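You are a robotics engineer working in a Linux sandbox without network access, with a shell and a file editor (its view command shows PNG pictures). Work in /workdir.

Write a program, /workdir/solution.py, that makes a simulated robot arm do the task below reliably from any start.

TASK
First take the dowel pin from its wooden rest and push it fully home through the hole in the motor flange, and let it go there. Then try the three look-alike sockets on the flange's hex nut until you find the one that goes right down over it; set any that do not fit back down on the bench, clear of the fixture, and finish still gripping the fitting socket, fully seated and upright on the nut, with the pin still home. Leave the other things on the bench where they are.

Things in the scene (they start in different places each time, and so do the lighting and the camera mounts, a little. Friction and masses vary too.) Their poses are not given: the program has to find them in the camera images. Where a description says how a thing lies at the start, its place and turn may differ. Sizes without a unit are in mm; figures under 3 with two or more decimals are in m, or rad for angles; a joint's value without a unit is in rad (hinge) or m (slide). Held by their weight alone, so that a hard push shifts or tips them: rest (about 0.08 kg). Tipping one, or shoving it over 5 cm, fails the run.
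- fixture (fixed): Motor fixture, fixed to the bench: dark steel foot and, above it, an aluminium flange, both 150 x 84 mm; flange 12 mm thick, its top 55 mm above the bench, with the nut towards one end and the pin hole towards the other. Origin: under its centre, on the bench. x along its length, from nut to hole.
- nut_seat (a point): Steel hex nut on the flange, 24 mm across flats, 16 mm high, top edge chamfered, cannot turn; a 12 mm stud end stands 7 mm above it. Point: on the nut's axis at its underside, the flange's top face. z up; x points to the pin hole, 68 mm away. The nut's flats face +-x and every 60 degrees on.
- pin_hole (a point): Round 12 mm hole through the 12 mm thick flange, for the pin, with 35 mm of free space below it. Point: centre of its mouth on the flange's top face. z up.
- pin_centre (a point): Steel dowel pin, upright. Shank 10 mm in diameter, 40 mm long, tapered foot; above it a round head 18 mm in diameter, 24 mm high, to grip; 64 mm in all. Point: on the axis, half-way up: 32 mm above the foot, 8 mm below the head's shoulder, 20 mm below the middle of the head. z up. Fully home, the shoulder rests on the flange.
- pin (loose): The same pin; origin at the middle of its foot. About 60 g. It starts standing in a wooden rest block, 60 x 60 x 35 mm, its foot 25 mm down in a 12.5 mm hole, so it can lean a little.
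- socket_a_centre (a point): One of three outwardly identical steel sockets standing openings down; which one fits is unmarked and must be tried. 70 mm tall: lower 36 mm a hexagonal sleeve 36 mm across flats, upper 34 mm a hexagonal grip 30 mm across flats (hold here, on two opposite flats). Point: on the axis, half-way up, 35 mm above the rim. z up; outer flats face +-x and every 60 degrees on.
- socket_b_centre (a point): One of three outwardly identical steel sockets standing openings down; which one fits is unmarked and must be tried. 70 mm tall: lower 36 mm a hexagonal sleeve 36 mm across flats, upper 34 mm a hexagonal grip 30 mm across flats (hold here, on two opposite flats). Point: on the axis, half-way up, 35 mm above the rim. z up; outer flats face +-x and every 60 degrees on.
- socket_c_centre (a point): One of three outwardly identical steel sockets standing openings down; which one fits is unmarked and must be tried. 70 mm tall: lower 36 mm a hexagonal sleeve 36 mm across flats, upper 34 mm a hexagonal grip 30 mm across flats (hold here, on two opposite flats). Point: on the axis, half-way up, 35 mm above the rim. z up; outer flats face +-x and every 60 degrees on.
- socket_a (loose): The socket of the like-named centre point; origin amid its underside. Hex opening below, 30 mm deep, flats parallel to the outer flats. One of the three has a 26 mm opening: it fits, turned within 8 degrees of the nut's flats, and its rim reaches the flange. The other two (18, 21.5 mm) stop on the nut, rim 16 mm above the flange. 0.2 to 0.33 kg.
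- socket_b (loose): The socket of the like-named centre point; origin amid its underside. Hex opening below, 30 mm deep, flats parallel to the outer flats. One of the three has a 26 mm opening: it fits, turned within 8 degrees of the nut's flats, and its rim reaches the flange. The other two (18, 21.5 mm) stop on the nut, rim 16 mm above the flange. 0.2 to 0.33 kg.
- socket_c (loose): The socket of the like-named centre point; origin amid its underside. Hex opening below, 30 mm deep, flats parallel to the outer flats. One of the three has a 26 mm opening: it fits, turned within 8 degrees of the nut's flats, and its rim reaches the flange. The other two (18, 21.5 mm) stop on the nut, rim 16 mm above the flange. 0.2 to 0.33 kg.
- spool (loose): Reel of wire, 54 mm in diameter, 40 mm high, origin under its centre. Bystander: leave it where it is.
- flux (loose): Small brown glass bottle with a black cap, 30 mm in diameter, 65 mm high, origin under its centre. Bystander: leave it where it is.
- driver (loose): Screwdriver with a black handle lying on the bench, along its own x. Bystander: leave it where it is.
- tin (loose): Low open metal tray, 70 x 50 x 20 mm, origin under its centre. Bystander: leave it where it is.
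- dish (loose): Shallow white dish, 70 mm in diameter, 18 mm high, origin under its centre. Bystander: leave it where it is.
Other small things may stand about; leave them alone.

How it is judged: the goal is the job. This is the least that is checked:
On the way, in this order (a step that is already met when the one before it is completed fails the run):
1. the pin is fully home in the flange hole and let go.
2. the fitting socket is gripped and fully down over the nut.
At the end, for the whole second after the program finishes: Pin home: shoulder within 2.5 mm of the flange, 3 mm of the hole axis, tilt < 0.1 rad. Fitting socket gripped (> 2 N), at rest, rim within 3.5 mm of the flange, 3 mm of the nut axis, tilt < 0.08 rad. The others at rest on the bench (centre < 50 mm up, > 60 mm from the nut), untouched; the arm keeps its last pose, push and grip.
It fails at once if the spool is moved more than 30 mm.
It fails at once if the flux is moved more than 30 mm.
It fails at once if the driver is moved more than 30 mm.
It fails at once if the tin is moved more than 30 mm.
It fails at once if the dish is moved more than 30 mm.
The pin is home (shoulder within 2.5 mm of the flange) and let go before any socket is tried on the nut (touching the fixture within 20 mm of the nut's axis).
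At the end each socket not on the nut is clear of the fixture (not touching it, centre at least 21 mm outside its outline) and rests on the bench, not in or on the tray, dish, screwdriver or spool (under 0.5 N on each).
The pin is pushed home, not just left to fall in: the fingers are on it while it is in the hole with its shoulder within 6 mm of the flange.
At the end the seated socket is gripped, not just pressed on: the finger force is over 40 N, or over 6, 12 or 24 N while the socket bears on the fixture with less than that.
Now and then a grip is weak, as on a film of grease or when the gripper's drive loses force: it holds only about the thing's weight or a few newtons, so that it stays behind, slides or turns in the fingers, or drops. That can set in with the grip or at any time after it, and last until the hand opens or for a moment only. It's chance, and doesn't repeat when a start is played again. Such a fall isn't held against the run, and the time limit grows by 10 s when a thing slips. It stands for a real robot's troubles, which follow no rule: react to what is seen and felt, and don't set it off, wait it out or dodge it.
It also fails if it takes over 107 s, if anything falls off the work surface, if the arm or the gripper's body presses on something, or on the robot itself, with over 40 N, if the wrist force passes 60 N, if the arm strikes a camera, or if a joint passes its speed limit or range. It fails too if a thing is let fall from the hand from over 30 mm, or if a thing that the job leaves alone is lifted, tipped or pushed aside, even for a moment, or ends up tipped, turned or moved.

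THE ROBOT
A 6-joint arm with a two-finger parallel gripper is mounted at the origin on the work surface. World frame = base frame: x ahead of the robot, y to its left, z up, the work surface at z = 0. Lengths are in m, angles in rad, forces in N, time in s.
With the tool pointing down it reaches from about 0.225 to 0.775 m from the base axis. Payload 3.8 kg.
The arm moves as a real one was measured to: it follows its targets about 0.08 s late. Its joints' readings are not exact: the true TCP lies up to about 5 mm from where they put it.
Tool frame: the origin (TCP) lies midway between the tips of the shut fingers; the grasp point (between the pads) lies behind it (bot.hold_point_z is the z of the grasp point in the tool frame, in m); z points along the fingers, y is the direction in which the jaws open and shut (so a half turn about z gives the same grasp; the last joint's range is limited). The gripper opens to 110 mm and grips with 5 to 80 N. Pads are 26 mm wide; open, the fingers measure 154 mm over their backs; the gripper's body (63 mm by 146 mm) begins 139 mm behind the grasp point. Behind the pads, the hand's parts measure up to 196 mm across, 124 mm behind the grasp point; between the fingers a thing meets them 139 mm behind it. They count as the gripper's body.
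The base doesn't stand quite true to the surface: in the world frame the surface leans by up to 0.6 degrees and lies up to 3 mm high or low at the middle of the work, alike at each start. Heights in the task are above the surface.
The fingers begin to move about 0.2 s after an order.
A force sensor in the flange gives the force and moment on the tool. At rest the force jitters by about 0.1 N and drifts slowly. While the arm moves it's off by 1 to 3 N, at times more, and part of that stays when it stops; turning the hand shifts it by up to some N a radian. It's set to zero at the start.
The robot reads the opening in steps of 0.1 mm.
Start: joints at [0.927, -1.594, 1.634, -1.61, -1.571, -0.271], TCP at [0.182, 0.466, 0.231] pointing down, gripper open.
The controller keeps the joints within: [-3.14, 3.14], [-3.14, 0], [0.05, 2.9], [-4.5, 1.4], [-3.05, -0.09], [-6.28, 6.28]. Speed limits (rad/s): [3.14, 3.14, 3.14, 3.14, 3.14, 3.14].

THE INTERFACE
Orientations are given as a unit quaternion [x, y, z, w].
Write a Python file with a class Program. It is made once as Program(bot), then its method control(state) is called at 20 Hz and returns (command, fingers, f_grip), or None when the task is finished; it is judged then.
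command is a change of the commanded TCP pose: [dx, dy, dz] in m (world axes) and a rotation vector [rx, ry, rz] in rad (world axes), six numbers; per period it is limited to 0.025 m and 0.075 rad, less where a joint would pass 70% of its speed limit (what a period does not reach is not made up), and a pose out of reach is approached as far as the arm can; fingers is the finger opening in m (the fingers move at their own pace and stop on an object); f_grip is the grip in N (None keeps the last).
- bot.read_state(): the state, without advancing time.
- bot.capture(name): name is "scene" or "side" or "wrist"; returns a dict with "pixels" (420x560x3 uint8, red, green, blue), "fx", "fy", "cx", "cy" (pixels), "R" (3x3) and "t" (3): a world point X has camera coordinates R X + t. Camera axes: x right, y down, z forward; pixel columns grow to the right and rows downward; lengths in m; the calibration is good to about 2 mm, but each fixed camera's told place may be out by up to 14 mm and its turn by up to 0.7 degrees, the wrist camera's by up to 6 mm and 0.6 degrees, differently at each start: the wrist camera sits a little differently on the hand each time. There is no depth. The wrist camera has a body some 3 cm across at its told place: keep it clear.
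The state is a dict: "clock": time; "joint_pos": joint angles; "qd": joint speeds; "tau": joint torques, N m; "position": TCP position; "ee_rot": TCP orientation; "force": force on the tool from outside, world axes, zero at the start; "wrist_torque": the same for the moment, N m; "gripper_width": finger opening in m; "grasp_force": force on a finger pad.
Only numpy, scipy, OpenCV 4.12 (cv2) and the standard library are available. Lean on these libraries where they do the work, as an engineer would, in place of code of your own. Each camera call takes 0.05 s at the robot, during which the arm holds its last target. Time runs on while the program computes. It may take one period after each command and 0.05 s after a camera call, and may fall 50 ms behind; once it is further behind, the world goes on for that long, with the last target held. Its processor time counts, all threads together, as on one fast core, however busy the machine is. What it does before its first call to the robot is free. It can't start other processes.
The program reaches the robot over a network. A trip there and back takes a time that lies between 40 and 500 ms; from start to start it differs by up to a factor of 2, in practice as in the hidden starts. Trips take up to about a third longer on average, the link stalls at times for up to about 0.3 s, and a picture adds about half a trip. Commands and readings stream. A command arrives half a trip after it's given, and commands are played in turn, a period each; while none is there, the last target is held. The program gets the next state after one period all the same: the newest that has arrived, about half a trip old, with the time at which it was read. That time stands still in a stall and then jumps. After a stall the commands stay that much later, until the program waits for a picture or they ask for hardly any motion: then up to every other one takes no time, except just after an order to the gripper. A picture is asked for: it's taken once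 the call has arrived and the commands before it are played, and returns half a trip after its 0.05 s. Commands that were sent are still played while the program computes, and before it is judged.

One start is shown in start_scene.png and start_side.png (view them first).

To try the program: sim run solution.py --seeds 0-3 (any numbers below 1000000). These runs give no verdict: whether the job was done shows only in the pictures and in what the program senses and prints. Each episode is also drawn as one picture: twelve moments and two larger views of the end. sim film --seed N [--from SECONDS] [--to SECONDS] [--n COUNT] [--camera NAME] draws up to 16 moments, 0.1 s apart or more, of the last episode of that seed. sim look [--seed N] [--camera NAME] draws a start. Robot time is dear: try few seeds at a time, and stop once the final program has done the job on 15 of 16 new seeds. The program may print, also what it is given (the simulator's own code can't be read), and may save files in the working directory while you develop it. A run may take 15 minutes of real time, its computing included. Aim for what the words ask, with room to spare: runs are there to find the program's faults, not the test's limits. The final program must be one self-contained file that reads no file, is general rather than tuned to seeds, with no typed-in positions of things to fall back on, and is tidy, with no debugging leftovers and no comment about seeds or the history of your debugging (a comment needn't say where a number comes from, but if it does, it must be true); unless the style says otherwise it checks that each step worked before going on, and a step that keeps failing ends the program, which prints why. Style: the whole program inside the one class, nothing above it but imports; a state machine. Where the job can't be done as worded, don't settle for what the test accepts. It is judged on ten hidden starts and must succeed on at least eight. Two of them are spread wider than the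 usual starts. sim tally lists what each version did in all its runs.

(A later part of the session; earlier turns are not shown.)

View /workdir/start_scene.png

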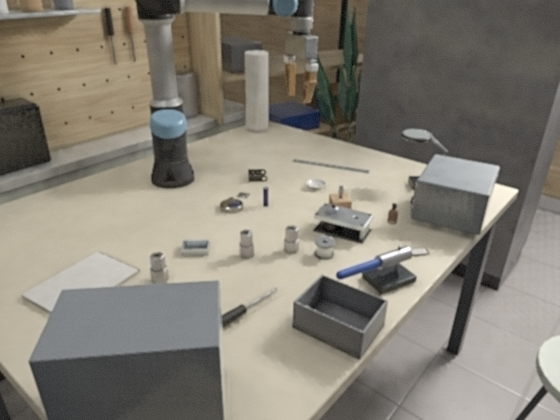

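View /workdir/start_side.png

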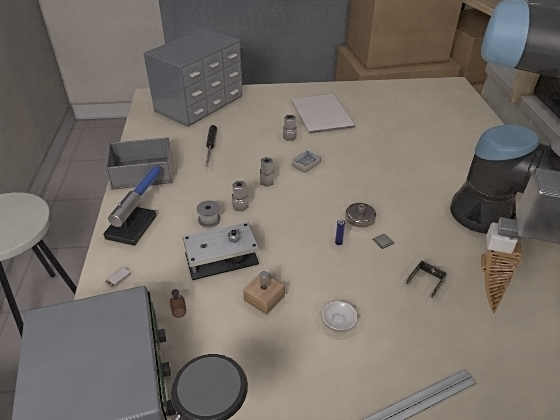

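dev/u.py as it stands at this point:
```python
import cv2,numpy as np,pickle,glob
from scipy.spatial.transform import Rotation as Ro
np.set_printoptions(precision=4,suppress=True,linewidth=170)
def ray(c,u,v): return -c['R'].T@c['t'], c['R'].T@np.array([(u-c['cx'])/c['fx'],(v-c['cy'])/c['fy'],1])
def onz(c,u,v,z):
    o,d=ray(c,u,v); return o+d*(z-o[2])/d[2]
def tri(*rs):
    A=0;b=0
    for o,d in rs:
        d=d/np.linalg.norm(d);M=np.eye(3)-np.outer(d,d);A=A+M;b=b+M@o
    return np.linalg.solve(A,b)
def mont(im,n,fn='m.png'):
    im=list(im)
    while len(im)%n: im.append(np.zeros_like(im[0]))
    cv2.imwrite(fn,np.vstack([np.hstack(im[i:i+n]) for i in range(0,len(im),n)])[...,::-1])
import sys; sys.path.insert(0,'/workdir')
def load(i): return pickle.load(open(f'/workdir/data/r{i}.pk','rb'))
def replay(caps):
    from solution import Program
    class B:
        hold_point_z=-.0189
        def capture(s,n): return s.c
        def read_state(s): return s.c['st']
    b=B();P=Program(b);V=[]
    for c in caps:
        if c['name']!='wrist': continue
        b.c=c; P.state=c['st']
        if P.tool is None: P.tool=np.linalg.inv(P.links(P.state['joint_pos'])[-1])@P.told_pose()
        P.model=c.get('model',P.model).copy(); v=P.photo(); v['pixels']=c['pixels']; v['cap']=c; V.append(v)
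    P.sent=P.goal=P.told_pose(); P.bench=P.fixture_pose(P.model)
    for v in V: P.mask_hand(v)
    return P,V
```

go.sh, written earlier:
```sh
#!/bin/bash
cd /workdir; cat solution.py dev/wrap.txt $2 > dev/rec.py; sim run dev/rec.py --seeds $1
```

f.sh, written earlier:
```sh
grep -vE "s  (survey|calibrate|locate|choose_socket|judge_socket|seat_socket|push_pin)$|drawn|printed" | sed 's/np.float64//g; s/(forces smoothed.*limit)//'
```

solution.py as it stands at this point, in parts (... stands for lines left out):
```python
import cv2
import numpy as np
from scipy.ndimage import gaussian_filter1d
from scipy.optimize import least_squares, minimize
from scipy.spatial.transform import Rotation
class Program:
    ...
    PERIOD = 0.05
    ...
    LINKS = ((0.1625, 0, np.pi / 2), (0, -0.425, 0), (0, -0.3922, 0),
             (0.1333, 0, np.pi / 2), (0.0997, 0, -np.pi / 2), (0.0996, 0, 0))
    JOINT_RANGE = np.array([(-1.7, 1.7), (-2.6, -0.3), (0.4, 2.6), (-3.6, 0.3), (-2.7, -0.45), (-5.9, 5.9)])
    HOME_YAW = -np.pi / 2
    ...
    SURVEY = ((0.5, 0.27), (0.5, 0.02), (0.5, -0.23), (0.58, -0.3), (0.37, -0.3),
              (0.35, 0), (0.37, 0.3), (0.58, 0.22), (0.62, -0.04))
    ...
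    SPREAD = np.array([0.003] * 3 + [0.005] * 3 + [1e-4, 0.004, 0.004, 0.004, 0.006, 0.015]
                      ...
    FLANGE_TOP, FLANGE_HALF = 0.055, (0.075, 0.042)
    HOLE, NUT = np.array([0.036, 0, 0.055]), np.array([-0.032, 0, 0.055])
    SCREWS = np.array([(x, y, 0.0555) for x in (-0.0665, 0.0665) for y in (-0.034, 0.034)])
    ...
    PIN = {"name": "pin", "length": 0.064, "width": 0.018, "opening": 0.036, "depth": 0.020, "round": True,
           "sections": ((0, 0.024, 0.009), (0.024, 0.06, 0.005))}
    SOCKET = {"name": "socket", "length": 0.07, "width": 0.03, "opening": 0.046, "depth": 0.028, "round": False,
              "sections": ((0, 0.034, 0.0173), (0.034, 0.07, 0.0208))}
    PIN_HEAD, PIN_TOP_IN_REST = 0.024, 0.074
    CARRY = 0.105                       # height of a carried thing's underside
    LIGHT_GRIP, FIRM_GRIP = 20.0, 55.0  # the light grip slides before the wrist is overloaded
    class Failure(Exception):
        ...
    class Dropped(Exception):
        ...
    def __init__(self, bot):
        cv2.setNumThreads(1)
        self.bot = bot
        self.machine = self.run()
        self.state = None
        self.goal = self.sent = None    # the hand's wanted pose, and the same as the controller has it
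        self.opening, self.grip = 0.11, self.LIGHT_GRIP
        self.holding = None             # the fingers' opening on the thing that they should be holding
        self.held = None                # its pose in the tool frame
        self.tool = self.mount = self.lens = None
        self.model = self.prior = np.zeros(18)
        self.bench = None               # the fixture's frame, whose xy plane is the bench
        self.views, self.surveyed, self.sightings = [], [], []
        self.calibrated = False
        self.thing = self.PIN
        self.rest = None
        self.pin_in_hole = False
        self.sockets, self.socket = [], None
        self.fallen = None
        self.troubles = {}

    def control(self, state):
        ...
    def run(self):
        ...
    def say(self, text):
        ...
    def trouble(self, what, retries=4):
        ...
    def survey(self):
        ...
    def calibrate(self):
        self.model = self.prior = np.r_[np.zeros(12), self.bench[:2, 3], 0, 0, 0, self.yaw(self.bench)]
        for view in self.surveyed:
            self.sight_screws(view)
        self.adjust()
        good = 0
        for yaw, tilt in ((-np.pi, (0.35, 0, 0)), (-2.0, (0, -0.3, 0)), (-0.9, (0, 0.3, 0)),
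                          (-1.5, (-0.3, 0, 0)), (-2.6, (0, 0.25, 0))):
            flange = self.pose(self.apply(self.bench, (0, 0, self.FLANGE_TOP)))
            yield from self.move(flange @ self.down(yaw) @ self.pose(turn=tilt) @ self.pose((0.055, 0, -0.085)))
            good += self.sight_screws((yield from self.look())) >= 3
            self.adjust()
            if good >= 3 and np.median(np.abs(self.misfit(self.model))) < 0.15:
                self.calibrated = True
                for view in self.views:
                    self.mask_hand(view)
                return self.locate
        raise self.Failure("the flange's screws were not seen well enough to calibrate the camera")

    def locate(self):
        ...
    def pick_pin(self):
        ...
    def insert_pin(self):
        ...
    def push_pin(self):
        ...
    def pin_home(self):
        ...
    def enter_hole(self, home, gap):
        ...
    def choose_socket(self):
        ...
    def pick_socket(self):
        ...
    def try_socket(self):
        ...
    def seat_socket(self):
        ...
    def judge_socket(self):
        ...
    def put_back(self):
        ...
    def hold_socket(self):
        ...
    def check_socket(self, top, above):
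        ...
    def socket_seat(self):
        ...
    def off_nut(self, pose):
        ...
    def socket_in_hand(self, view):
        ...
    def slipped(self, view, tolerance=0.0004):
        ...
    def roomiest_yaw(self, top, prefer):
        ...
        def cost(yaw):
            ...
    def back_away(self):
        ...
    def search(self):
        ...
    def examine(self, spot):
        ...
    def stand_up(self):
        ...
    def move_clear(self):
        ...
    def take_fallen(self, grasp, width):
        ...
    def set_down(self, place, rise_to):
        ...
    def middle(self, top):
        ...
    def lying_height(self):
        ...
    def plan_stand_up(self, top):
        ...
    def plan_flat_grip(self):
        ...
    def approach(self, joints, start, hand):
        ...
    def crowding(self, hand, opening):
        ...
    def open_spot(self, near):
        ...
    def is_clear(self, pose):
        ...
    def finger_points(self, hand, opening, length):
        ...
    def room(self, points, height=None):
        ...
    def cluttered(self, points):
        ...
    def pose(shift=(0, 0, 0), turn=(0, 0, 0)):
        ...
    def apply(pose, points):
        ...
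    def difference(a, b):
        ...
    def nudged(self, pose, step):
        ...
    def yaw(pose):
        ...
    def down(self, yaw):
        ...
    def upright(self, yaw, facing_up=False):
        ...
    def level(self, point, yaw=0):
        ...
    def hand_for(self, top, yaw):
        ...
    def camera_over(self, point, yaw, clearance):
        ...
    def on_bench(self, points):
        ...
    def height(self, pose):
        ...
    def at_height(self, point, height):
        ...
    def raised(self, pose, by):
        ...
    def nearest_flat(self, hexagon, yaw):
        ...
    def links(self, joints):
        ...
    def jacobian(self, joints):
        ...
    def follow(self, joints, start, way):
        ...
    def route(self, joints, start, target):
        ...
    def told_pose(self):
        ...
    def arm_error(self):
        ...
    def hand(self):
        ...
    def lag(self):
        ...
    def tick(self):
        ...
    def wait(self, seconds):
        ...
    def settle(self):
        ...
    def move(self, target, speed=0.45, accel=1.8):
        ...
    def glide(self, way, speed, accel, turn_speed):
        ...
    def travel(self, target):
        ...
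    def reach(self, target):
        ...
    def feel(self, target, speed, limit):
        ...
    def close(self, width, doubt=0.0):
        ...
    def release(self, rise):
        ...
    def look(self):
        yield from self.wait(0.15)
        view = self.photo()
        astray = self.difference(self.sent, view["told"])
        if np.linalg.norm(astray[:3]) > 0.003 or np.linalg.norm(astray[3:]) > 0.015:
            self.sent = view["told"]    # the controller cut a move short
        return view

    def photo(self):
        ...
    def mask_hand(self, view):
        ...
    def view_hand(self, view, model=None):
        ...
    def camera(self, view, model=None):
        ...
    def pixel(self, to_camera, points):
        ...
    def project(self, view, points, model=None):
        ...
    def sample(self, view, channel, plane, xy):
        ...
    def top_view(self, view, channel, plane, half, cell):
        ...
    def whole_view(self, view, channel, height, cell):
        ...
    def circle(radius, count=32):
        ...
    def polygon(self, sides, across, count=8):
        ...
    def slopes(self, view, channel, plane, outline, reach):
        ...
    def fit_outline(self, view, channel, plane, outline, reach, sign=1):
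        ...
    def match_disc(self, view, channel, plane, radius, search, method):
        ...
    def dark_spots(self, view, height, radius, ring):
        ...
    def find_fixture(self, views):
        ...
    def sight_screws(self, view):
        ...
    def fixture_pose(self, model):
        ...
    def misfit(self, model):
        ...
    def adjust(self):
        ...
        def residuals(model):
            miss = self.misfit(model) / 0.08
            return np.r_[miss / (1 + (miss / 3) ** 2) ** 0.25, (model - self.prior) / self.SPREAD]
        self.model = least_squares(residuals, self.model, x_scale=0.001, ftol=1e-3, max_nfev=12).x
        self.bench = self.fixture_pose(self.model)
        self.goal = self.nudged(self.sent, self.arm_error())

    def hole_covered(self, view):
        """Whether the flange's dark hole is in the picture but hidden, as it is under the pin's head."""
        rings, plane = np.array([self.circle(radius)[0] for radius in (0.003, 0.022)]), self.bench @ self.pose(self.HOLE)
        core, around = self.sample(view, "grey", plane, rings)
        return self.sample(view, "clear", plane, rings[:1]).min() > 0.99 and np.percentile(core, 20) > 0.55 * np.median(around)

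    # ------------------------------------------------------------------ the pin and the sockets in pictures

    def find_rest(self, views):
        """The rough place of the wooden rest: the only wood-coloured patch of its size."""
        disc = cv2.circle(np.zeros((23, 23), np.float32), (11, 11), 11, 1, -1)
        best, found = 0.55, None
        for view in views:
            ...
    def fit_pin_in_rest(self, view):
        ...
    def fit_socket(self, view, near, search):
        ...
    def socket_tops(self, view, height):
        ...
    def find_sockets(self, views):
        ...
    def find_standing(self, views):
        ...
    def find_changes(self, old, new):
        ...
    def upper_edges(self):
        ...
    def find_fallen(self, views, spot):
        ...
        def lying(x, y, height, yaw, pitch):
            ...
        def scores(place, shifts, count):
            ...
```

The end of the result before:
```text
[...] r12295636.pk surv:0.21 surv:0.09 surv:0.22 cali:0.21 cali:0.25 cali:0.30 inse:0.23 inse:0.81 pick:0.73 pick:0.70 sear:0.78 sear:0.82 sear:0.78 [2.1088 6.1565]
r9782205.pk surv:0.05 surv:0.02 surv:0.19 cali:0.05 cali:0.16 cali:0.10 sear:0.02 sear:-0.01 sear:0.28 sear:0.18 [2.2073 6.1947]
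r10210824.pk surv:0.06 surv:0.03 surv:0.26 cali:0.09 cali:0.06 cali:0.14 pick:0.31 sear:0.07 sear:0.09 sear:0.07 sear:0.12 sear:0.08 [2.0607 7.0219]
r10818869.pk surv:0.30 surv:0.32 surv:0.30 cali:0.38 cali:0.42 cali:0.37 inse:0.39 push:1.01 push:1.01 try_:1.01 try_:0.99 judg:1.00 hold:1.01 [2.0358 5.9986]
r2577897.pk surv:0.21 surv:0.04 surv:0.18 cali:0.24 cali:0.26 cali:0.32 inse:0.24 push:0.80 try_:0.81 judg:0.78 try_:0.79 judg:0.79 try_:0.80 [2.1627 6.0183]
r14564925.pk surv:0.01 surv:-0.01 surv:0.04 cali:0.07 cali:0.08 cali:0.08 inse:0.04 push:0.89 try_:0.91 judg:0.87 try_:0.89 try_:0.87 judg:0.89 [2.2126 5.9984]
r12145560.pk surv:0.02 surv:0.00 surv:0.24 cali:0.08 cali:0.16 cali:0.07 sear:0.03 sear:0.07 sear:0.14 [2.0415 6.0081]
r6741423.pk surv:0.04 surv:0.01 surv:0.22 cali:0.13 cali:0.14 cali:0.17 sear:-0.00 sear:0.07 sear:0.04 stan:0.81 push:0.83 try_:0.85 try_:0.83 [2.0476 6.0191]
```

```bash
cd /workdir/dev; python3 - <<'E'
from u import *
for r in (6741423,2577897):
    caps,log,said=load(r);P,V=replay(caps);ck=np.array([l['clock'] for l in log])
    o=[]
    for v in V[1:]:
        i=np.searchsorted(ck,v['cap']['st']['clock'])-1
        d=P.difference(log[i]['sent'],v['told']);e=np.linalg.norm(log[i]['sent'][:3,3]-v['cap']['st']['position'])
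        o.append(f"{v['cap']['step'][:6]} {np.linalg.norm(d[:3])*1e3:.1f}/{e*1e3:.1f} qd{abs(v['cap']['st']['qd']).max():.3f}")
    print(' | '.join(o))
E
```

```text
survey 2.0/2.0 qd0.002 | survey 1.9/2.0 qd0.001 | survey 1.6/1.6 qd0.001 | calibr 0.6/0.5 qd0.001 | calibr 0.5/0.4 qd0.002 | calibr 0.2/0.0 qd0.001 | pick_p 2.0/2.0 qd0.001 | search 0.5/0.5 qd0.001 | search 1.7/1.8 qd0.001 | search 0.8/0.8 qd0.001 | stand_ 1.7/1.7 qd0.002 | push_p 0.2/0.1 qd0.001 | pick_s 1.8/1.7 qd0.002 | pick_s 1.2/1.2 qd0.001 | pick_s 1.4/1.4 qd0.001 | try_so 0.5/0.5 qd0.001 | try_so 0.8/0.8 qd0.001 | judge_ 0.3/0.3 qd0.001 | hold_s 0.3/0.3 qd0.001
survey 1.9/2.0 qd0.001 | survey 1.9/2.0 qd0.001 | survey 1.1/1.4 qd0.002 | calibr 0.6/0.5 qd0.001 | calibr 0.5/0.4 qd0.003 | calibr 0.2/0.0 qd0.002 | pick_p 2.2/2.1 qd0.002 | insert 1.2/1.1 qd0.001 | push_p 0.2/0.1 qd0.002 | pick_s 1.8/1.8 qd0.002 | pick_s 1.2/1.2 qd0.001 | pick_s 1.4/1.4 qd0.001 | try_so 0.4/0.4 qd0.001 | judge_ 0.7/0.7 qd0.001 | put_ba 0.3/0.2 qd0.002 | put_ba 0.2/0.1 qd0.005 | pick_s 1.5/1.6 qd0.003 | pick_s 1.2/1.2 qd0.001 | pick_s 1.4/1.3 qd0.001 | try_so 0.5/0.4 qd0.001 | judge_ 0.7/0.7 qd0.001 | put_ba 0.3/0.2 qd0.001 | put_ba 0.1/0.0 qd0.000 | pick_s 1.8/1.7 qd0.002 | pick_s 1.2/1.2 qd0.001 | pick_s 1.2/1.2 qd0.001 | try_so 0.5/0.5 qd0.001 | try_so 0.8/0.8 qd0.001 | judge_ 0.2/0.2 qd0.000 | hold_s 0.2/0.2 qd0.001
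```

```bash
cd /workdir; python3 - <<'E'
s=open('solution.py').read()
def rep(a,b,n=1):
    global s
    assert s.count(a)>=1,a
    s=s.replace(a,b)
def between(a,b,new):
    global s
    i=s.index(a);j=s.index(b,i);s=s[:i]+new+s[j:]
rep("> 0.003 or np.linalg.norm(astray[3:]) > 0.015","> 0.002 or np.linalg.norm(astray[3:]) > 0.01")
between("    def hole_covered(self","    # ------------------------------------------------------------------ the pin and the sockets in",'''    def hole_shade(self, view):
        """The brightness at the pin hole against the flange around it; 0 if the hand hides it."""
        rings, plane = np.array([self.circle(radius)[0] for radius in (0.003, 0.022)]), self.bench @ self.pose(self.HOLE)
        core, around = self.sample(view, "grey", plane, rings)
        return np.percentile(core, 20) / np.median(around) if self.sample(view, "clear", plane, rings[:1]).min() > 0.99 else 0

    def hole_covered(self, view):
        """Whether the hole is far less dark than when it was empty, as it is under the pin's head."""
        return self.hole_shade(view) > 0.6 * self.empty_hole + 0.35

''')
rep("""                self.calibrated = True
""","""                self.calibrated = True
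                self.empty_hole = max(self.hole_shade(view) for view in self.views[-3:])
""")
rep("""        self.calibrated = False
""","""        self.calibrated = False
        self.empty_hole = None          # how dark the empty pin hole looks
""")
open('solution.py','w').write(s)
E
sed -i 's/WHEN=(2,12)/WHEN=(4,11)/' dev/drop_s.txt;sed -i 's/WHEN=(2,16)/WHEN=(9,11)/' dev/drop_p.txt
dev/go.sh 4,11,12 dev/drop_s.txt | bash dev/f.sh; dev/go.sh 7 dev/drop_p.txt | bash dev/f.sh
```

```text
seed 4: ran (90.71 s, 0.98 s of it while the program computed)
  peaks : {'wrist_N': 19.26, 'joint_speed': 0.64}
      10.4 s  pick_pin
      14.3 s  insert_pin
      20.3 s     . touch 2.0 above target (v=0.006)
      21.7 s  pick_socket
      25.9 s  try_socket
    INJECT 26.3417 9
      27.0 s  the socket slipped out of the fingers
      27.0 s  back_away
      28.5 s  search
      28.5 s  searching for the socket
      30.8 s  DBG change 0.0081 [ 0.444 -0.009  0.017]
      30.8 s  DBG change 0.0015 [ 0.448 -0.084  0.017]
      34.3 s  DBG fallen [0.4348, -0.0383, 0.0155, 7.597, -0.0443] [((1.31), (-0.965)), ((1.31), (-0.968)), ((4.45), (-0.82)), ((4.46), (-0.82)), ((4.45), (-0.821)), ((7.6), (-0.969))]
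      34.3 s  stand_up
      34.3 s     . plan z [ 0.19  0.72 -0.67] [ 0.   -0.67 -0.74]
      39.9 s     . closed 0.0305 25.0
      45.2 s     . touch 8.5 above target (v=0.012)
      48.6 s  pick_socket
      52.8 s  try_socket
      56.3 s     . touch 3.0 above target (v=0.008)
      56.8 s  this socket stops on the nut
      57.6 s  put_back
      61.4 s     . touch 3.0 above target (v=0.008)
      62.8 s  pick_socket
      67.1 s  try_socket
      70.8 s     . touch 5.1 above target (v=0.008)
      71.2 s  this socket stops on the nut
      72.0 s  put_back
      76.4 s     . touch 3.0 above target (v=0.008)
      77.8 s  pick_socket
      81.9 s  try_socket
      87.9 s     . touch 2.8 above target (v=0.006)
      88.3 s  hold_socket
      89.2 s  done: the pin is home and the fitting socket is seated and gripped
    rec 9283754 cpu 1.78
seed 11: ran (111.21 s, 1.56 s of it while the program computed)
  peaks : {'wrist_N': 25.05, 'joint_speed': 0.69}
      10.3 s  pick_pin
      14.7 s  insert_pin
      20.4 s     . touch 1.0 above target (v=0.02)
      21.8 s  the pin was not felt to stop fully home
      21.8 s  pick_pin
      26.4 s     . touch 2.4 above target (v=0.006)
      27.8 s  pick_socket
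      32.3 s  try_socket
    INJECT 32.7 9
      33.4 s  the socket slipped out of the fingers
      33.4 s  back_away
      34.9 s  search
      34.9 s  searching for the socket
      37.2 s  DBG change 0.0120 [ 0.451 -0.06   0.017]
      37.2 s  DBG change 0.0013 [ 0.436 -0.133  0.017]
      40.5 s  DBG fallen [0.4481, -0.0531, 0.0136, 4.3229, -0.0562] [((4.32), (-0.876)), ((1.19), (-0.635)), ((4.32), (-0.877)), ((7.47), (-0.633)), ((4.33), (-0.875)), ((7.41), (-0.618))]
      40.5 s  stand_up
      40.5 s  move_clear
      40.5 s  there is no room to stand the socket up
      45.7 s     . closed 0.0362 25.4
      49.9 s     . touch 7.7 above target (v=0.012)
      53.3 s  DBG fallen [0.4265, -0.0845, 0.0144, 4.3054, -0.0786] [((4.3), (-1.026)), ((1.21), (-0.828)), ((4.31), (-1.029)), ((7.49), (-0.83)), ((4.31), (-1.027)), ((7.49), (-0.829))]
      53.3 s  stand_up
      53.3 s     . plan z [-0.23 -0.52 -0.82] [ 0.    0.82 -0.57]
      58.6 s     . closed 0.0288 25.0
      63.8 s     . touch 9.0 above target (v=0.012)
      67.6 s  pick_socket
      71.8 s  try_socket
      75.9 s     . touch 3.1 above target (v=0.008)
      76.3 s  this socket stops on the nut
      77.2 s  put_back
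      81.4 s     . touch 2.1 above target (v=0.008)
      82.9 s  pick_socket
      87.2 s  try_socket
      90.9 s     . touch 4.9 above target (v=0.008)
      91.4 s  this socket stops on the nut
      92.2 s  put_back
      96.3 s     . touch 3.3 above target (v=0.008)
      97.7 s  pick_socket
     102.2 s  try_socket
    rec 4606255 cpu 2.42
     108.4 s     . touch 2.2 above target (v=0.006)
     108.8 s  hold_socket
     109.8 s  done: the pin is home and the fitting socket is seated and gripped
    rec 4606255 cpu 2.47
seed 12: ran (90.02 s, 1.03 s of it while the program computed)
  peaks : {'wrist_N': 29.98, 'joint_speed': 0.58}
       9.8 s  pick_pin
      14.2 s  insert_pin
      20.4 s     . touch 3.0 above target (v=0.006)
      21.7 s  pick_socket
      25.8 s  try_socket
    INJECT 26.1333 8
      26.7 s  the socket slipped out of the fingers
      26.7 s  back_away
      28.1 s  search
      28.1 s  searching for the socket
      30.4 s  DBG change 0.0140 [ 0.543 -0.142  0.018]
      30.4 s  DBG change 0.0019 [ 0.586 -0.204  0.018]
      33.6 s  DBG fallen [0.5601, -0.1499, 0.0157, 5.9262, -0.0605] [((5.93), (-1.007)), ((5.93), (-1.007)), ((2.83), (-0.789)), ((9.0), (-0.808)), ((9.13), (-0.787)), ((5.93), (-1.008))]
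      33.6 s  stand_up
      33.6 s     . plan z [ 0.54 -0.2  -0.82] [-0.58 -0.58 -0.58]
      39.6 s     . closed 0.0307 25.0
      44.9 s     . touch 9.8 above target (v=0.012)
      50.2 s  pick_socket
      54.2 s  try_socket
      57.7 s     . touch 3.1 above target (v=0.008)
      58.1 s  this socket stops on the nut
      58.8 s  put_back
      62.5 s     . touch 3.3 above target (v=0.008)
      63.9 s  pick_socket
      67.9 s  try_socket
      71.6 s     . touch 4.6 above target (v=0.008)
      72.0 s  this socket stops on the nut
      72.7 s  put_back
      76.8 s     . touch 2.0 above target (v=0.008)
      78.2 s  pick_socket
      82.0 s  try_socket
      87.3 s     . touch 2.1 above target (v=0.006)
      87.7 s  hold_socket
      88.5 s  done: the pin is home and the fitting socket is seated and gripped
    rec 14561736 cpu 1.82
3 run
seed 7: ran (77.71 s, 0.61 s of it while the program computed)
  peaks : {'wrist_N': 15.69, 'joint_speed': 0.61}
      10.1 s  pick_pin
      14.6 s  insert_pin
    INJECT 15.075 11
      15.8 s  the pin slipped out of the fingers
      15.8 s  back_away
      16.7 s  search
      16.7 s  searching for the pin
      19.0 s  DBG change 0.0196 [0.618 0.141 0.018]
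      19.0 s  DBG change 0.0007 [0.691 0.126 0.018]
      22.3 s  DBG fallen [0.6181, 0.1475, 0.0086, 2.9233, -0.0258] [((2.93), (-0.993)), ((2.92), (-0.994)), ((2.93), (-0.991)), ((6.1), (-0.663)), ((6.18), (-0.669)), ((6.07), (-0.667))]
      22.3 s  stand_up
      22.3 s     . plan z [-0.36  0.08 -0.93] [ 0.   -0.93 -0.38]
      27.7 s     . closed 0.0149 25.0
      38.9 s  pick_pin
      43.2 s     . touch 5.0 above target (v=0.006)
      44.7 s  the pin was not felt to stop fully home
      44.7 s  pick_pin
      49.3 s     . touch 2.4 above target (v=0.006)
      50.8 s  pick_socket
      55.2 s  try_socket
      58.6 s     . touch 5.2 above target (v=0.008)
      59.1 s  this socket stops on the nut
      59.8 s  put_back
      63.7 s     . touch 3.2 above target (v=0.008)
      65.2 s  pick_socket
      69.2 s  try_socket
      74.9 s     . touch 2.4 above target (v=0.006)
      75.4 s  hold_socket
      76.3 s  done: the pin is home and the fitting socket is seated and gripped
    rec 13439379 cpu 1.27
1 run
```

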